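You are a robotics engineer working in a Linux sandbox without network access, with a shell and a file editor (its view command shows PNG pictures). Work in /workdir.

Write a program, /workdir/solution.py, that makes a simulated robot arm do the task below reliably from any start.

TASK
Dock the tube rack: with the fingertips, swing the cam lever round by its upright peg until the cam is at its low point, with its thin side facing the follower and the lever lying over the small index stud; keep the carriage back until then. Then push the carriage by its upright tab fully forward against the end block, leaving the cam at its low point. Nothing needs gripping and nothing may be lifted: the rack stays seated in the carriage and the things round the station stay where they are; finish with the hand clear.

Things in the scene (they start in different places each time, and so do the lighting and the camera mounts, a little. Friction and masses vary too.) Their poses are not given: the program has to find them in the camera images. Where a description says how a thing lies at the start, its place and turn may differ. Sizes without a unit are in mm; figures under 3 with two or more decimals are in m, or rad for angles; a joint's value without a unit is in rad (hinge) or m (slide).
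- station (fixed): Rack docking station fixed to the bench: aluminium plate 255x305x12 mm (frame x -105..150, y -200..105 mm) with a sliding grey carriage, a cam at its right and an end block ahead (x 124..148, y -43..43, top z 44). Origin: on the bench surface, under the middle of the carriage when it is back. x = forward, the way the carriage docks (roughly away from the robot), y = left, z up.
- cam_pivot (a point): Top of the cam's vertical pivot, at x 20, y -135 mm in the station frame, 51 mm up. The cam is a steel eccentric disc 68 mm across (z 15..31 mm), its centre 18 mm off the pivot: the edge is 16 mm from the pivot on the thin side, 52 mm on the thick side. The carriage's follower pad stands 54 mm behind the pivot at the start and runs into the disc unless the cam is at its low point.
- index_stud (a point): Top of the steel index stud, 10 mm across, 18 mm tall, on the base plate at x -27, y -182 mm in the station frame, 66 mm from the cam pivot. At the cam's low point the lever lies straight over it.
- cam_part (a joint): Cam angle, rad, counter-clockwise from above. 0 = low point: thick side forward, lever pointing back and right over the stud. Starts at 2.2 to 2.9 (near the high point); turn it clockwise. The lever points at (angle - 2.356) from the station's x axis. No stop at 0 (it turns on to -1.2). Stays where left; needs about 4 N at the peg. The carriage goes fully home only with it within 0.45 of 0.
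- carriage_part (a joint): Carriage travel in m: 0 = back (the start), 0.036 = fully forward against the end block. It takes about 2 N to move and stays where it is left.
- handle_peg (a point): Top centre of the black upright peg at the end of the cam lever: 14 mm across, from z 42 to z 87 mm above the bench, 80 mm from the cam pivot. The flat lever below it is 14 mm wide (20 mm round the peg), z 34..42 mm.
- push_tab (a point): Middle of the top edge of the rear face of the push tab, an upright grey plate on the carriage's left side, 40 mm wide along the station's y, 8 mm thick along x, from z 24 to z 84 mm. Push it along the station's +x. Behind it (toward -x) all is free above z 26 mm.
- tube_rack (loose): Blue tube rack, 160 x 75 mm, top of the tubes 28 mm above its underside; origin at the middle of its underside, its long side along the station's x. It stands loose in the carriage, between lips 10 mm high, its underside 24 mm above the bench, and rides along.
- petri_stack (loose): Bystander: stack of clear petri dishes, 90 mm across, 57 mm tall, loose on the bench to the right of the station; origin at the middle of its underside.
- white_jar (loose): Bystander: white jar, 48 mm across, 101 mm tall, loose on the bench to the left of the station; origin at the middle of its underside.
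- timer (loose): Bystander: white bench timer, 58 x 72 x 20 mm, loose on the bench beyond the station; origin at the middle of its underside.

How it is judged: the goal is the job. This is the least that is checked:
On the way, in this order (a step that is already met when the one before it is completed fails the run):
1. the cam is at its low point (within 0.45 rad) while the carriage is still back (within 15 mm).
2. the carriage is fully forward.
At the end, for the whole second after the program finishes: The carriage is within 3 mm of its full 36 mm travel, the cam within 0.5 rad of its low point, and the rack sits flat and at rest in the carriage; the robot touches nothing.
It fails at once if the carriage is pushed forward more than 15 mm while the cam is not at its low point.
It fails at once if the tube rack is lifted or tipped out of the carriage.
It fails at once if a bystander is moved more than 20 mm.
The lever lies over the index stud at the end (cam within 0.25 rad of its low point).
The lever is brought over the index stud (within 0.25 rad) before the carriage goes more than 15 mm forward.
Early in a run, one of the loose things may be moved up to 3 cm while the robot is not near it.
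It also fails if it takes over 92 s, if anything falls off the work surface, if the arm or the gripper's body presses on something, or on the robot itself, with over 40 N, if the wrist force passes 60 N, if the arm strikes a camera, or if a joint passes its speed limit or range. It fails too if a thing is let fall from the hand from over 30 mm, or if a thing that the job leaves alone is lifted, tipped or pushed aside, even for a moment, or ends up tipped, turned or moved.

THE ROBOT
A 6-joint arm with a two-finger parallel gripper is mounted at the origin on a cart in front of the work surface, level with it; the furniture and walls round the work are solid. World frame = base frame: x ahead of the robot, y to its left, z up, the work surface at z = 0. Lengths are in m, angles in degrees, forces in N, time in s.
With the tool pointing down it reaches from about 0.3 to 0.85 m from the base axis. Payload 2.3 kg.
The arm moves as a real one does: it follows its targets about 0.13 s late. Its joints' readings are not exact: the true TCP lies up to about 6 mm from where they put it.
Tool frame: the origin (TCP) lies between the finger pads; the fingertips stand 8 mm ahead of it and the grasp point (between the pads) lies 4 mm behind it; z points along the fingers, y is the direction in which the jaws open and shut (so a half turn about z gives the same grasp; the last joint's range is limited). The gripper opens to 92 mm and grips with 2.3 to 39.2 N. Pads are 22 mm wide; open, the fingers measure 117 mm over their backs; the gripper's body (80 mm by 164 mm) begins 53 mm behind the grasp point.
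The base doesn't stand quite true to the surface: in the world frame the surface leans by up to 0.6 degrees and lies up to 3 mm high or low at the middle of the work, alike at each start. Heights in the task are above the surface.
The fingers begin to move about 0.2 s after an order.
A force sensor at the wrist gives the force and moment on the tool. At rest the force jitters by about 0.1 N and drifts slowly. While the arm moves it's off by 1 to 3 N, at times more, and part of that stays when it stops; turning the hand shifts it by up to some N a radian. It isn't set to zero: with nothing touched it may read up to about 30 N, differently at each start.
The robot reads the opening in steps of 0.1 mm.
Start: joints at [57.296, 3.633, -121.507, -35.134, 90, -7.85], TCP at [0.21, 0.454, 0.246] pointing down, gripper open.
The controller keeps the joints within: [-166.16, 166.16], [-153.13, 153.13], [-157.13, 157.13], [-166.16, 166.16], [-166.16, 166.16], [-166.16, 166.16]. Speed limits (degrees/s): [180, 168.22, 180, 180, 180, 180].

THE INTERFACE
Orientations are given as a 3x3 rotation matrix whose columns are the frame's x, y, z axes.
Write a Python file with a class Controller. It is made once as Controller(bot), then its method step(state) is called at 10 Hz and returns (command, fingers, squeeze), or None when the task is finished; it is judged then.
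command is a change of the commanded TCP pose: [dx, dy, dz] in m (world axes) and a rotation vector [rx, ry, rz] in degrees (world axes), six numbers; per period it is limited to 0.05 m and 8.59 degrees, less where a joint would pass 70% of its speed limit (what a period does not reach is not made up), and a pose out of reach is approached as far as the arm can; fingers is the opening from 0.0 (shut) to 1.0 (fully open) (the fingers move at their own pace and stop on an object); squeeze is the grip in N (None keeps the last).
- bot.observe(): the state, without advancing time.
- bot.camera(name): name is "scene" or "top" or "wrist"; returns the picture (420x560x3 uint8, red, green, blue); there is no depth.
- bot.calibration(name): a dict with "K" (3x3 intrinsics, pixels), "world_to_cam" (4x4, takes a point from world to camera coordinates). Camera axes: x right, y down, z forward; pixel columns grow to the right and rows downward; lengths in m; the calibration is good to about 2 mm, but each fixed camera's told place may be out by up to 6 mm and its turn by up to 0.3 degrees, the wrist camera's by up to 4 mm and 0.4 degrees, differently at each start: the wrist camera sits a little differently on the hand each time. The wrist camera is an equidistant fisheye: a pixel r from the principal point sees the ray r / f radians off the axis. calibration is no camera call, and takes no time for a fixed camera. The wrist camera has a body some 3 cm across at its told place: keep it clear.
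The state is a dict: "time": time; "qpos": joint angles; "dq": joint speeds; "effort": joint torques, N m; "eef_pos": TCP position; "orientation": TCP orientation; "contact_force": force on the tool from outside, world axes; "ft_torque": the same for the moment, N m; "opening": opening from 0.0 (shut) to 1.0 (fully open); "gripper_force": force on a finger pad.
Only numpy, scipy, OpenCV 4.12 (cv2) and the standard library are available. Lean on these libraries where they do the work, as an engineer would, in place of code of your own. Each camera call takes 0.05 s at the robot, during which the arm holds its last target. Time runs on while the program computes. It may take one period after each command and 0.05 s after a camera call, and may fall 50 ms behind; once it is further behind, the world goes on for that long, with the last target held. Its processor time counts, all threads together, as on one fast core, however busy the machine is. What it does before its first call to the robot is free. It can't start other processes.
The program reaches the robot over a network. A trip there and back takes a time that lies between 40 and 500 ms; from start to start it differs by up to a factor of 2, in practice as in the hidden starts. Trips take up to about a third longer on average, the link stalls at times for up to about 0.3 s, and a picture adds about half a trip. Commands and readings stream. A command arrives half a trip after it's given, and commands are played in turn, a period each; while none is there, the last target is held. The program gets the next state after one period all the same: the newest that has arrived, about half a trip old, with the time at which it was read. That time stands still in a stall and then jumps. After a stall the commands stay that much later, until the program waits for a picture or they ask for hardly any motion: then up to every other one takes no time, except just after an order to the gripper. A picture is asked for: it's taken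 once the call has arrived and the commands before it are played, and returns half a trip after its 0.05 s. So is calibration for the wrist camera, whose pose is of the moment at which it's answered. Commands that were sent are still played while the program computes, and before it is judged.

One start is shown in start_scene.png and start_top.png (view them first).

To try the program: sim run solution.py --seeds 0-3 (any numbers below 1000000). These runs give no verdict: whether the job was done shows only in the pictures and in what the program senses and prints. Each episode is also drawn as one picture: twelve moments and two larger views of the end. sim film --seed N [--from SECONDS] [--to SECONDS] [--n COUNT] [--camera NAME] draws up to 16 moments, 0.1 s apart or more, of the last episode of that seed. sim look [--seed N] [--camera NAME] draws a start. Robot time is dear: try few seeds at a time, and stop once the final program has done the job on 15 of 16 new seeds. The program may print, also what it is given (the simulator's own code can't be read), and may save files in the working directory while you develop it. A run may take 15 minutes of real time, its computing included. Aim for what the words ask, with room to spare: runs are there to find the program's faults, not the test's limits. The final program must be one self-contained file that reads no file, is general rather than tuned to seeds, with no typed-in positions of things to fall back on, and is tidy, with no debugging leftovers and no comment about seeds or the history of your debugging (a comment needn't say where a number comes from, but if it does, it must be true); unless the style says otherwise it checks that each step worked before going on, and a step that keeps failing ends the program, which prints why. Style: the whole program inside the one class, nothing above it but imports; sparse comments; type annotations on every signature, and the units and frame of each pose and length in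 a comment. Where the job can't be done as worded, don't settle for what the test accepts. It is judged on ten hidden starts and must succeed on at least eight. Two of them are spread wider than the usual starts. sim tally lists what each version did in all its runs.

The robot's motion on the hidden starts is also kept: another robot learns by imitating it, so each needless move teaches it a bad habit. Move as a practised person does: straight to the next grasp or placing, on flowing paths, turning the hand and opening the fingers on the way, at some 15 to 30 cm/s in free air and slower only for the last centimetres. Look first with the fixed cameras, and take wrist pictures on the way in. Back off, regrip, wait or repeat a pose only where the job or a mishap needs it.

View /workdir/start_scene.png

View /workdir/start_top.png

```bash
cd /workdir; ls -la; sim --help; sim run --help; sim look --help; sim film --help; nproc; python3 -c "import cv2,scipy,numpy;print(cv2.__version__,scipy.__version__,numpy.__version__)"
```

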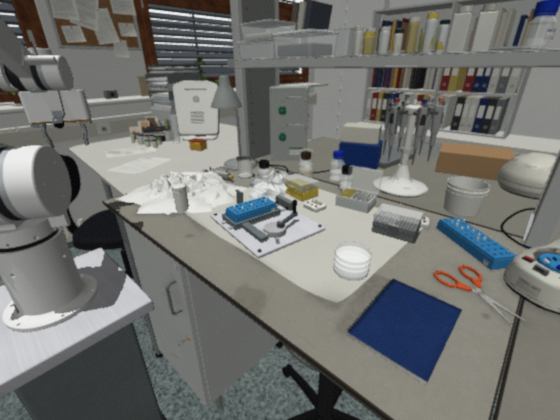

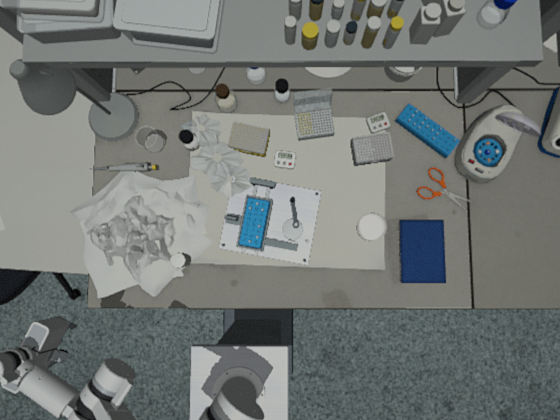

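```text
total 712
drwxr-xr-x  3 agent agent   4096 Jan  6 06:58 .
drwxr-xr-x 23 root  root    4096 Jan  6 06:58 ..
drwxr-xr-x  2 agent agent   4096 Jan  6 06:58 pics
-rw-r--r--  1 agent agent 349591 Jan  1  1970 start_scene.png
-rw-r--r--  1 agent agent 363532 Jan  1  1970 start_top.png
usage: sim [-h] {run,look,film,tally} ...

positional arguments:
  {run,look,film,tally}

options:
  -h, --help            show this help message and exit
usage: sim run [-h] [--seeds SEEDS] [--film] program

positional arguments:
  program

options:
  -h, --help     show this help message and exit
  --seeds SEEDS
  --film
usage: sim look [-h] [--seed SEED] [--camera CAMERA]

options:
  -h, --help       show this help message and exit
  --seed SEED
  --camera CAMERA
usage: sim film [-h] [--seed SEED] [--from START] [--to STOP] [--n N]
                [--camera CAMERA]

options:
  -h, --help       show this help message and exit
  --seed SEED
  --from START
  --to STOP
  --n N
  --camera CAMERA
4
4.12.0 1.16.1 2.3.5
```

```bash
cd /workdir; python3 -c "
import cv2
a=cv2.imread('start_top.png')[160:280,200:340];b=cv2.imread('start_scene.png')[165:285,200:340]
cv2.imwrite('z.png',cv2.hconcat([cv2.resize(x,None,fx=6,fy=6,interpolation=cv2.INTER_CUBIC) for x in (a,b)]))"; sim look --seed 1; sim look --seed 1 --camera wrist; ls pics
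```

View /workdir/z.png

```text
picture: /workdir/pics/look_1.png
picture: /workdir/pics/look_2.png
look_1.png
look_2.png
```

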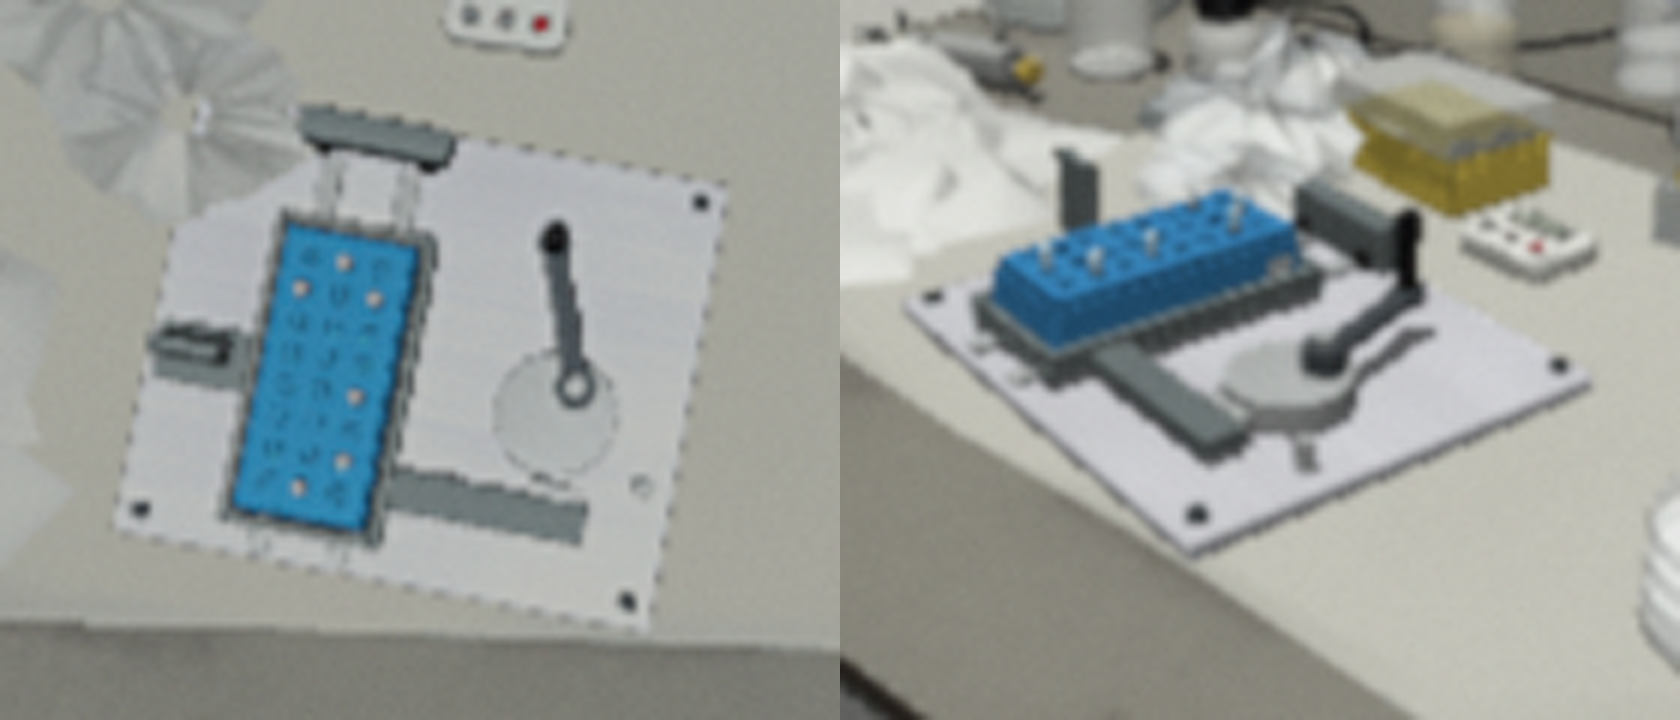

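```bash
cd /workdir; mkdir -p data; cat > probe.py <<'E'
import numpy as np, pickle, os, time
class Controller:
    def __init__(s, bot):
        s.bot=bot
    def step(s, st):
        d={}
        t=[]
        for n in ("top","scene","wrist"):
            d[n]=s.bot.camera(n); d[n+"_cal"]=s.bot.calibration(n); t.append(s.bot.observe()["time"])
        d["state"]=st
        k=len([f for f in os.listdir("/workdir/data") if f.startswith("p")])
        pickle.dump(d,open(f"/workdir/data/p{k}_{os.getpid()}.pkl","wb"))
        np.set_printoptions(precision=4,suppress=True)
        print(k,t)
        if k==0:
            print(st)
            for n in ("top","scene","wrist"): print(n,d[n+"_cal"])
        return None
E
sim run probe.py --seeds 0-7; ls data pics
```

View /workdir/pics/look_2.png

```text
seed 0: ran (2.66 s)
  peaks (forces smoothed over 0.04 s; joint_speed as a share of its limit): {'wrist_N': 0.01, 'joint_speed': 0.0}
  printed:
    2 [0.2583, 0.6417, 1.2583]
seed 1: ran (2.14 s)
  peaks (forces smoothed over 0.04 s; joint_speed as a share of its limit): {'wrist_N': 0.01, 'joint_speed': 0.0}
  printed:
    0 [0.175, 0.4, 0.7833]
    {'time': 0.0, 'qpos': array([  57.2958,    3.6625, -121.555 ,  -35.0982,   90.0005,   -7.849 ]), 'dq': array([-0.0342,  0.0312, -0.1776, -0.0023,  0.1978,  0.1677]), 'effort': array([  0.0834, -15.4377,  13.7336,  -3.7038,   0.0099,   0.0107]), 'eef_pos': array([0.2099, 0.4533, 0.2457]), 'orientation': array([[ 0.4203,  0.9074, -0.0011],
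           [ 0.9074, -0.4203, -0.0017],
           [-0.0021, -0.0003, -1.    ]]), 'contact_force': array([ 1.2048, -7.758 , -3.5091]), 'ft_torque': array([-0.0754,  0.0385, -0.0975]), 'gripper_force': 0.0, 'opening': 1.0002178174689609}
    top {'K': array([[417.3475,   0.    , 286.7949],
           [  0.    , 417.3475, 206.9054],
           [  0.    ,   0.    ,   1.    ]]), 'world_to_cam': array([[-0.0193, -0.9997,  0.0144, -0.1451],
           [-0.998 ,  0.0184, -0.0611,  0.5665],
           [ 0.0608, -0.0155, -0.998 ,  1.3508],
           [ 0.    ,  0.    ,  0.    ,  1.    ]])}
    scene {'K': array([[292.9109,   0.    , 279.9177],
           [  0.    , 292.9109, 207.0116],
           [  0.    ,   0.    ,   1.    ]]), 'world_to_cam': array([[ 0.6556, -0.7551,  0.0049, -0.5032],
           [-0.3247, -0.2878, -0.901 ,  0.2206],
           [ 0.6817,  0.5891, -0.4339,  0.6284],
           [ 0.    ,  0.    ,  0.    ,  1.    ]])}
    wrist {'K': array([[325.1923,   0.    , 283.0918],
           [  0.    , 325.1923, 208.5957],
           [  0.    ,   0.    ,   1.    ]]), 'world_to_cam': array([[ 0.9075, -0.4201,  0.0002,  0.0215],
           [-0.4053, -0.8755,  0.263 ,  0.4479],
           [-0.1103, -0.2387, -0.9648,  0.5252],
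           [ 0.    ,  0.    ,  0.    ,  1.    ]])}
seed 2: ran (2.49 s)
  peaks (forces smoothed over 0.04 s; joint_speed as a share of its limit): {'wrist_N': 0.01, 'joint_speed': 0.0}
  printed:
    3 [0.275, 0.6, 1.0917]
seed 3: ran (2.1 s)
  peaks (forces smoothed over 0.04 s; joint_speed as a share of its limit): {'wrist_N': 0.01, 'joint_speed': 0.0}
  printed:
    1 [0.1667, 0.4167, 0.7417]
seed 4: ran (2.27 s)
  peaks (forces smoothed over 0.04 s; joint_speed as a share of its limit): {'wrist_N': 0.01, 'joint_speed': 0.0}
  printed:
    4 [0.2083, 0.45, 0.8833]
seed 5: ran (2.8 s)
  peaks (forces smoothed over 0.04 s; joint_speed as a share of its limit): {'wrist_N': 0.01, 'joint_speed': 0.0}
  printed:
    7 [0.4417, 0.7917, 1.375]
seed 6: ran (2.15 s)
  peaks (forces smoothed over 0.04 s; joint_speed as a share of its limit): {'wrist_N': 0.01, 'joint_speed': 0.0}
  printed:
    5 [0.175, 0.425, 0.7917]
seed 7: ran (2.33 s)
  peaks (forces smoothed over 0.04 s; joint_speed as a share of its limit): {'wrist_N': 0.01, 'joint_speed': 0.0}
  printed:
    6 [0.2, 0.525, 0.95]
8 run
data:
p0_909.pkl
p1_911.pkl
p2_914.pkl
p3_912.pkl
p4_942.pkl
p5_948.pkl
p6_951.pkl
p7_945.pkl

pics:
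look_1.png
look_2.png
```

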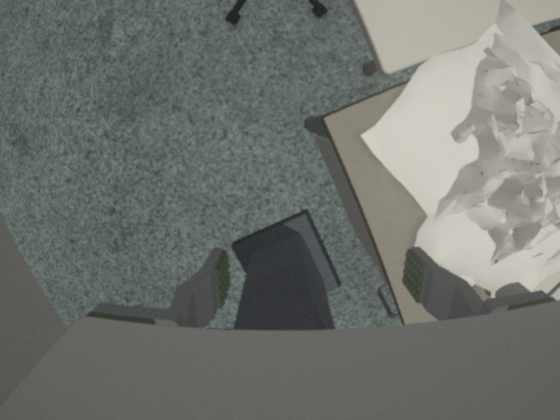

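```bash
cd /workdir; cat > v.py <<'E'
import pickle,glob,cv2,numpy as np
np.set_printoptions(precision=4,suppress=True)
fs=sorted(glob.glob('data/p*.pkl'))
T=[];S=[]
for f in fs:
    d=pickle.load(open(f,'rb'))
    T.append(cv2.resize(d['top'][110:310,160:400,::-1],None,fx=2,fy=2,interpolation=cv2.INTER_CUBIC))
    S.append(cv2.resize(d['scene'][130:330,160:400,::-1],None,fx=2,fy=2,interpolation=cv2.INTER_CUBIC))
    st=d['state'];H=np.eye(4);H[:3,:3]=st['orientation'];H[:3,3]=st['eef_pos']
    C=np.linalg.inv(H)@np.linalg.inv(d['wrist_cal']['world_to_cam'])
    print(C[:3,3],C[:3,2],C[:3,0],np.linalg.inv(d['top_cal']['world_to_cam'])[:3,3],np.linalg.inv(d['scene_cal']['world_to_cam'])[:3,3])
cv2.imwrite('z.png',cv2.vconcat([cv2.hconcat(T[:4]),cv2.hconcat(T[4:8])]))
cv2.imwrite('z2.png',cv2.vconcat([cv2.hconcat(S[:4]),cv2.hconcat(S[4:8])]))
E
python3 v.py
```

View /workdir/z.png

View /workdir/z2.png

```text
[ 0.0705 -0.0217 -0.1434] [-0.261   0.0005  0.9653] [ 0.0003  1.     -0.0005] [ 0.4804 -0.1345  1.3849] [-0.0268 -0.6866  0.4739]
[ 0.0705 -0.0217 -0.1434] [-0.261   0.0005  0.9653] [ 0.0003  1.     -0.0005] [ 0.4819 -0.1422  1.4087] [-0.0381 -0.6936  0.4841]
[ 0.0705 -0.0217 -0.1434] [-0.261   0.0005  0.9653] [ 0.0003  1.     -0.0004] [ 0.4807 -0.1238  1.3892] [-0.043  -0.7051  0.4713]
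[ 0.0705 -0.0217 -0.1434] [-0.261   0.0005  0.9653] [ 0.0003  1.     -0.0004] [ 0.4666 -0.1418  1.4138] [-0.0477 -0.7053  0.4799]
[ 0.0705 -0.0217 -0.1434] [-0.261   0.0005  0.9653] [ 0.0003  1.     -0.0005] [ 0.4826 -0.1363  1.3815] [-0.0317 -0.6826  0.4955]
[ 0.0705 -0.0217 -0.1434] [-0.261   0.0005  0.9653] [ 0.0003  1.     -0.0004] [ 0.4648 -0.1546  1.4125] [-0.0253 -0.677   0.4965]
[ 0.0705 -0.0217 -0.1434] [-0.261   0.0005  0.9653] [ 0.0003  1.     -0.0005] [ 0.4818 -0.1256  1.3815] [-0.0569 -0.6984  0.4682]
[ 0.0705 -0.0217 -0.1434] [-0.261   0.0005  0.9653] [ 0.0003  1.     -0.0005] [ 0.457  -0.1359  1.4114] [-0.0361 -0.6774  0.4724]
```

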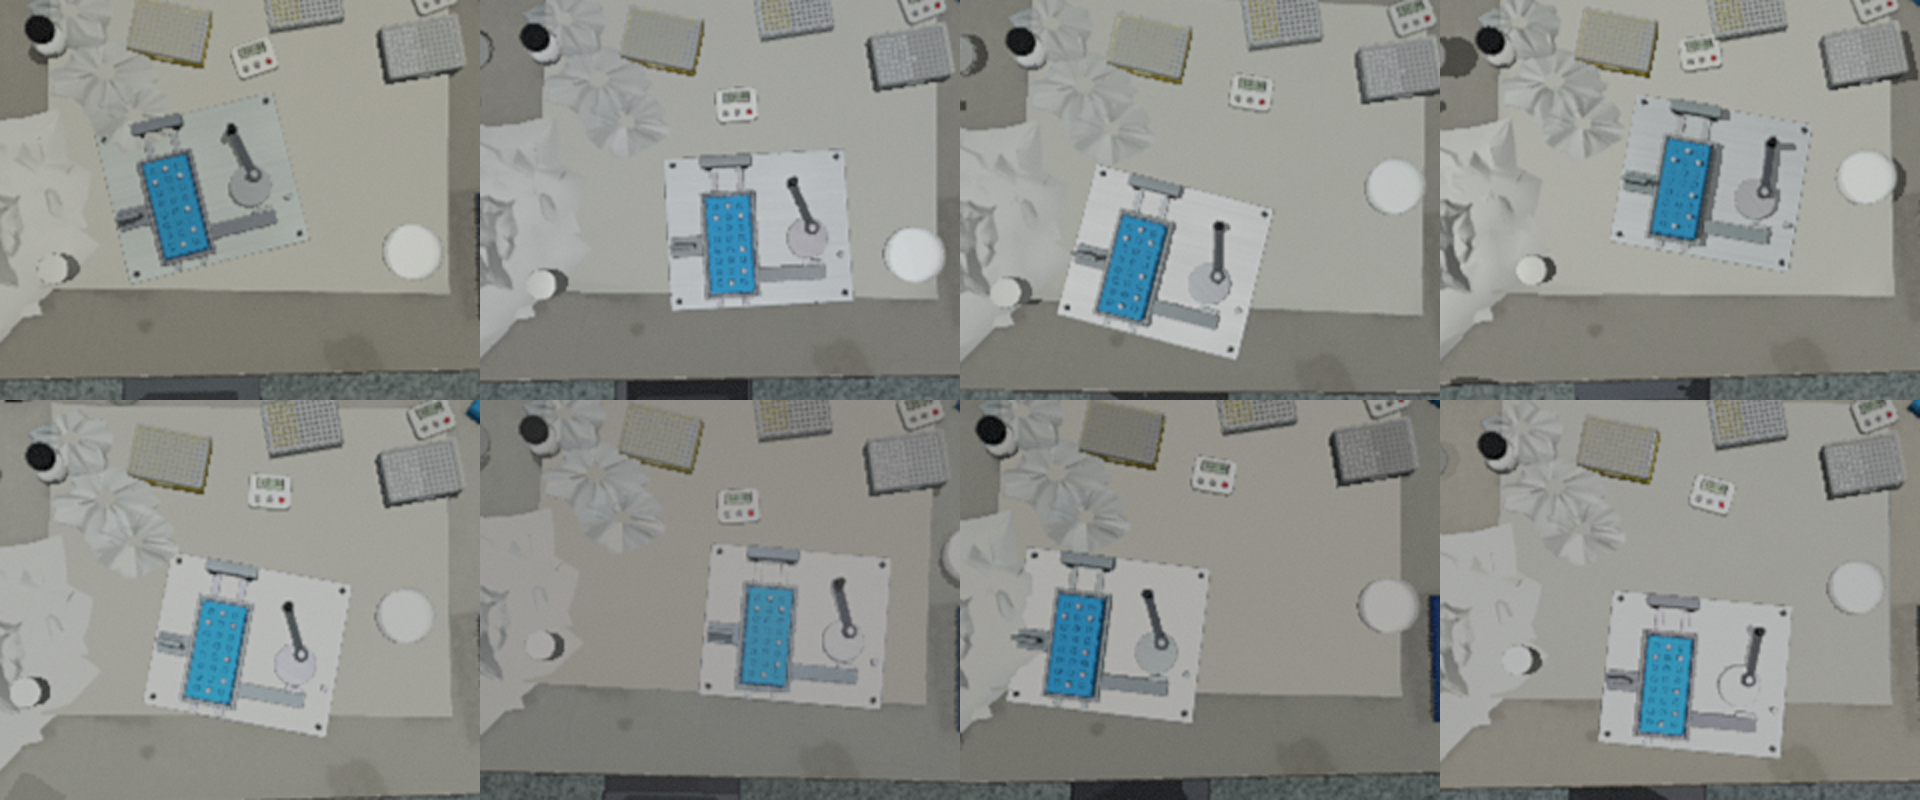

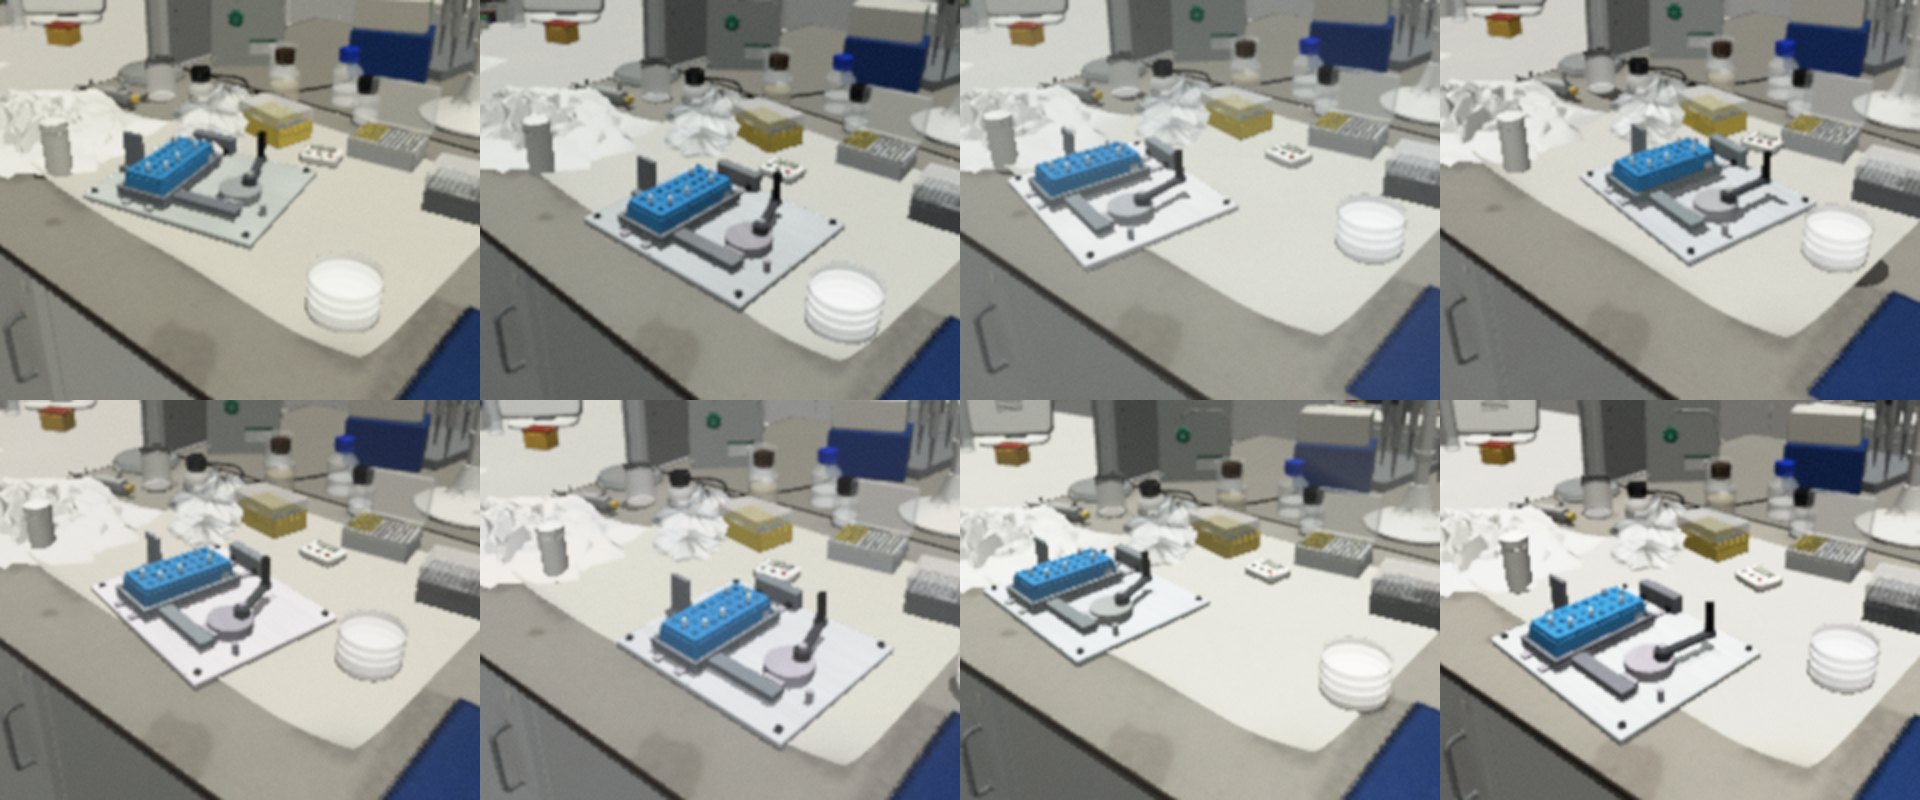

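```bash
cd /workdir; cat > t.py <<'E'
import pickle,glob,cv2,numpy as np
np.set_printoptions(precision=4,suppress=True)
def proj(P,cal,fish=False):
    W=cal['world_to_cam'];K=cal['K'];c=P@W[:3,:3].T+W[:3,3]
    if fish:
        r=np.hypot(c[...,0],c[...,1])+1e-9; u=c[...,:2]*(np.arctan2(r,c[...,2])/r)[...,None]
    else: u=c[...,:2]/c[...,2:]
    return u*[K[0,0],K[1,1]]+K[:2,2]
def rect(img,cal,pose,z,fish=False,res=0.0005,xr=(-.14,.18),yr=(-.24,.14)):
    X,Y=np.meshgrid(np.arange(xr[1],xr[0],-res),np.arange(yr[1],yr[0],-res),indexing='ij')
    c,s=np.cos(pose[2]),np.sin(pose[2])
    P=np.stack([pose[0]+c*X-s*Y,pose[1]+s*X+c*Y,0*X+z],-1)
    u=proj(P,cal,fish).astype(np.float32)
    return cv2.remap(img,u[...,0],u[...,1],cv2.INTER_CUBIC)
def racks(img,cal):
    r=rect(img,cal,(0,0,0),.04,res=.002,xr=(.2,1.),yr=(-.6,.6))
    h=cv2.cvtColor(r,cv2.COLOR_RGB2HSV)
    m=cv2.inRange(h,(90,110,70),(108,255,255))
    out=[]
    for c in cv2.findContours(m,cv2.RETR_EXTERNAL,cv2.CHAIN_APPROX_NONE)[0]:
        if cv2.contourArea(c)<500: continue
        p=np.stack([1-c[:,0,1]*.002,.6-c[:,0,0]*.002],-1).astype(np.float32)
        (x,y),(w,hh),a=cv2.minAreaRect(p*1000)
        if w<hh: w,hh,a=hh,w,a+90
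        out.append((x/1000,y/1000,np.radians((a+90)%180-90),w,hh))
    return np.array(out),r
if __name__=="__main__":
    R=[]
    for f in sorted(glob.glob('data/p*.pkl')):
        d=pickle.load(open(f,'rb'))
        o,r=racks(d['top'],d['top_cal']);print(o)
        b=o[np.argmin(abs(o[:,3]-160)+abs(o[:,4]-75))]
        R.append([rect(d['top'],d['top_cal'],b,z).astype(float) for z in (.012,.05)])
    R=np.mean(R,0).astype(np.uint8)
    for r in R:
        for k in range(0,760,100): cv2.line(r,(k+80,0),(k+80,640),(255,0,0),1)
        for k in range(0,760,100): cv2.line(r,(0,k+60),(760,k+60),(255,0,0),1)
    cv2.imwrite('z.png',cv2.hconcat(list(R))[...,::-1])
E
python3 t.py
```

View /workdir/z.png

```text
[[  0.457   -0.559    0.     198.      78.    ]
 [  0.5457  -0.0287   0.2227 159.4361  75.3015]
 [  0.8919  -0.5776   0.912  105.6509  77.746 ]]
[[  0.4942  -0.1434   0.0435 158.9802  74.5383]
 [  0.9033  -0.5859   0.9179  91.211   79.4358]]
[[  0.4776  -0.0069  -0.2483 158.6158  75.2258]
 [  0.9015  -0.5833   0.9098  98.7567  79.6369]]
[[  0.51    -0.564    0.     108.      68.    ]
 [  0.5904  -0.1291  -0.1974 159.6386  74.9164]
 [  0.9043  -0.5826   0.9068  98.5408  79.5722]]
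[[  0.453   -0.561    0.     198.      74.    ]
 [  0.5104  -0.0956  -0.2187 157.7084  73.7564]
 [  0.8916  -0.5817   0.9068  96.6919  72.9983]]
[[  0.5072  -0.2155  -0.0624 159.0646  73.2321]
 [  0.9071  -0.5841   0.9151  89.1397  73.0434]]
[[  0.4945   0.0479  -0.1326 159.9181  75.5976]
 [  0.9073  -0.5826   0.9129  94.4506  71.935 ]]
[[  0.4384  -0.1043  -0.1132 159.022   74.4301]
 [  0.459   -0.563    0.     194.      70.    ]
 [  0.8997  -0.5827   0.9151  92.1883  71.3362]]
```

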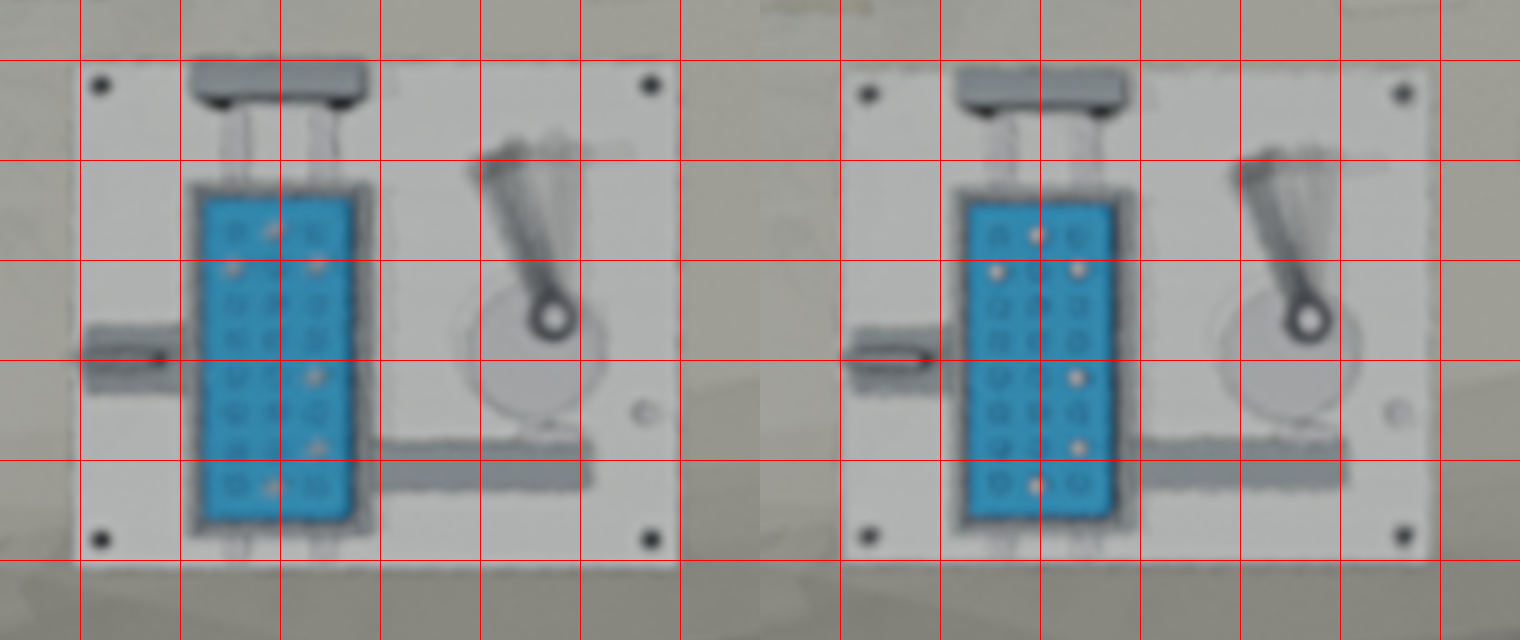

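```bash
cd /workdir; cat > probe2.py <<'E'
import numpy as np, pickle, os, sys
sys.path.insert(0,'/workdir')
from scipy.spatial.transform import Rotation as Rot
import cv2
E
sed -n '3,/^if __name/p' t.py | grep -v '^if __name' >> probe2.py; cat >> probe2.py <<'E'
class Controller:
    def __init__(s, bot):
        s.bot=bot; s.g=s.run(); s.log=[]; s.d={}
    def step(s, st):
        s.st=st; s.log.append((st,getattr(s,'p',None)))
        return next(s.g,None)
    def R(s,y): return Rot.from_euler('xz',[np.pi,y])
    def move(s,p,y,T):
        p0,y0=s.p.copy(),s.y;n=int(T*10)
        for i in range(1,n+1):
            u=i/n;u=u**3*(10-15*u+6*u*u)
            q=p0+(p-p0)*u; s.y=y0+(y-y0)*u; R=s.R(s.y)
            c=np.r_[q-s.p,(R*s.r.inv()).as_rotvec(degrees=True)];s.p=q;s.r=R
            yield c,0.,10.
    def pic(s,n):
        t0=s.st['time']; im=s.bot.camera('wrist'); a=s.bot.observe(); c=s.bot.calibration('wrist'); b=s.bot.observe()
        print(n,t0,a['time'],b['time'],s.p,a['eef_pos']-s.p,b['eef_pos']-s.p)
        s.d[n]=(im,c,b)
    def run(s):
        s.p=s.st['eef_pos'].copy();s.r=Rot.from_matrix(s.st['orientation']);s.y=np.arctan2(*s.st['orientation'][1::-1,0])
        im=s.bot.camera('top');cal=s.bot.calibration('top')
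        o,_=racks(im,cal);b=o[np.argmin(abs(o[:,3]-160)+abs(o[:,4]-75))];s.d['top']=(im,cal,b)
        W=lambda x,y,z: np.array([b[0]+np.cos(b[2])*x-np.sin(b[2])*y,b[1]+np.sin(b[2])*x+np.cos(b[2])*y,z])
        yield from s.move(W(.09,-.09,.14),b[2]+np.radians(115),4); s.pic('a')
        yield from s.move(W(-.024,-.204,.12),b[2]+np.radians(-45),3); s.pic('b')
        s.d['scene']=(s.bot.camera('scene'),s.bot.calibration('scene'))
        yield from s.move(W(-.035,.076,.12),b[2],2); s.pic('c')
        s.d['log']=s.log
        pickle.dump(s.d,open(f"/workdir/data/q{os.getpid()}.pkl","wb"))
E
sim run probe2.py --seeds 0-1; cat > v2.py <<'E'
import pickle,glob,cv2,numpy as np
cv2.imwrite('z.png',cv2.vconcat([cv2.hconcat([pickle.load(open(f,'rb'))[k][0] for k in 'abc']) for f in sorted(glob.glob('data/q*.pkl'))])[...,::-1])
E
python3 v2.py
```

View /workdir/z.png

```text
seed 0: ran (12.95 s, 0.05 s of it while the program computed)
  peaks (forces smoothed over 0.04 s; joint_speed as a share of its limit): {'wrist_N': 0.34, 'joint_speed': 0.43}
  printed:
    a 4.325 4.7083 4.9417 [ 0.54270594 -0.11627972  0.14      ] [0.0001351  0.00060801 0.00092218] [0.00021372 0.00050967 0.00084982]
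    b 7.9333 8.3417 8.55 [ 0.40418674 -0.19876869  0.12      ] [0.00036493 0.00045905 0.00076045] [0.00029824 0.00045038 0.00075522]
    c 10.9083 11.3167 11.5333 [0.46233312 0.07534807 0.12      ] [ 5.91875828e-05 -5.33643013e-05  8.18282446e-04] [0.00021597 0.00011857 0.00083487]
seed 1: ran (11.99 s)
  peaks (forces smoothed over 0.04 s; joint_speed as a share of its limit): {'wrist_N': 0.31, 'joint_speed': 0.43}
  printed:
    a 4.175 4.4417 4.5833 [ 0.65335185 -0.09657573  0.14      ] [8.59709258e-05 6.60768086e-04 9.50244925e-04] [0.00016612 0.00060189 0.0009409 ]
    b 7.5833 7.825 7.975 [ 0.56734025 -0.23293557  0.12      ] [0.00032145 0.00046871 0.00071607] [0.00031336 0.00047132 0.00076361]
    c 10.2333 10.5 10.625 [0.49478063 0.03772307 0.12      ] [ 4.05700532e-04 -7.93840719e-05  7.58507734e-04] [4.01086416e-04 4.14130077e-06 7.88501318e-04]
seed 0 drawn, picture: /workdir/pics/film_10_0.png
seed 1 drawn, picture: /workdir/pics/film_10_1.png
2 run
```

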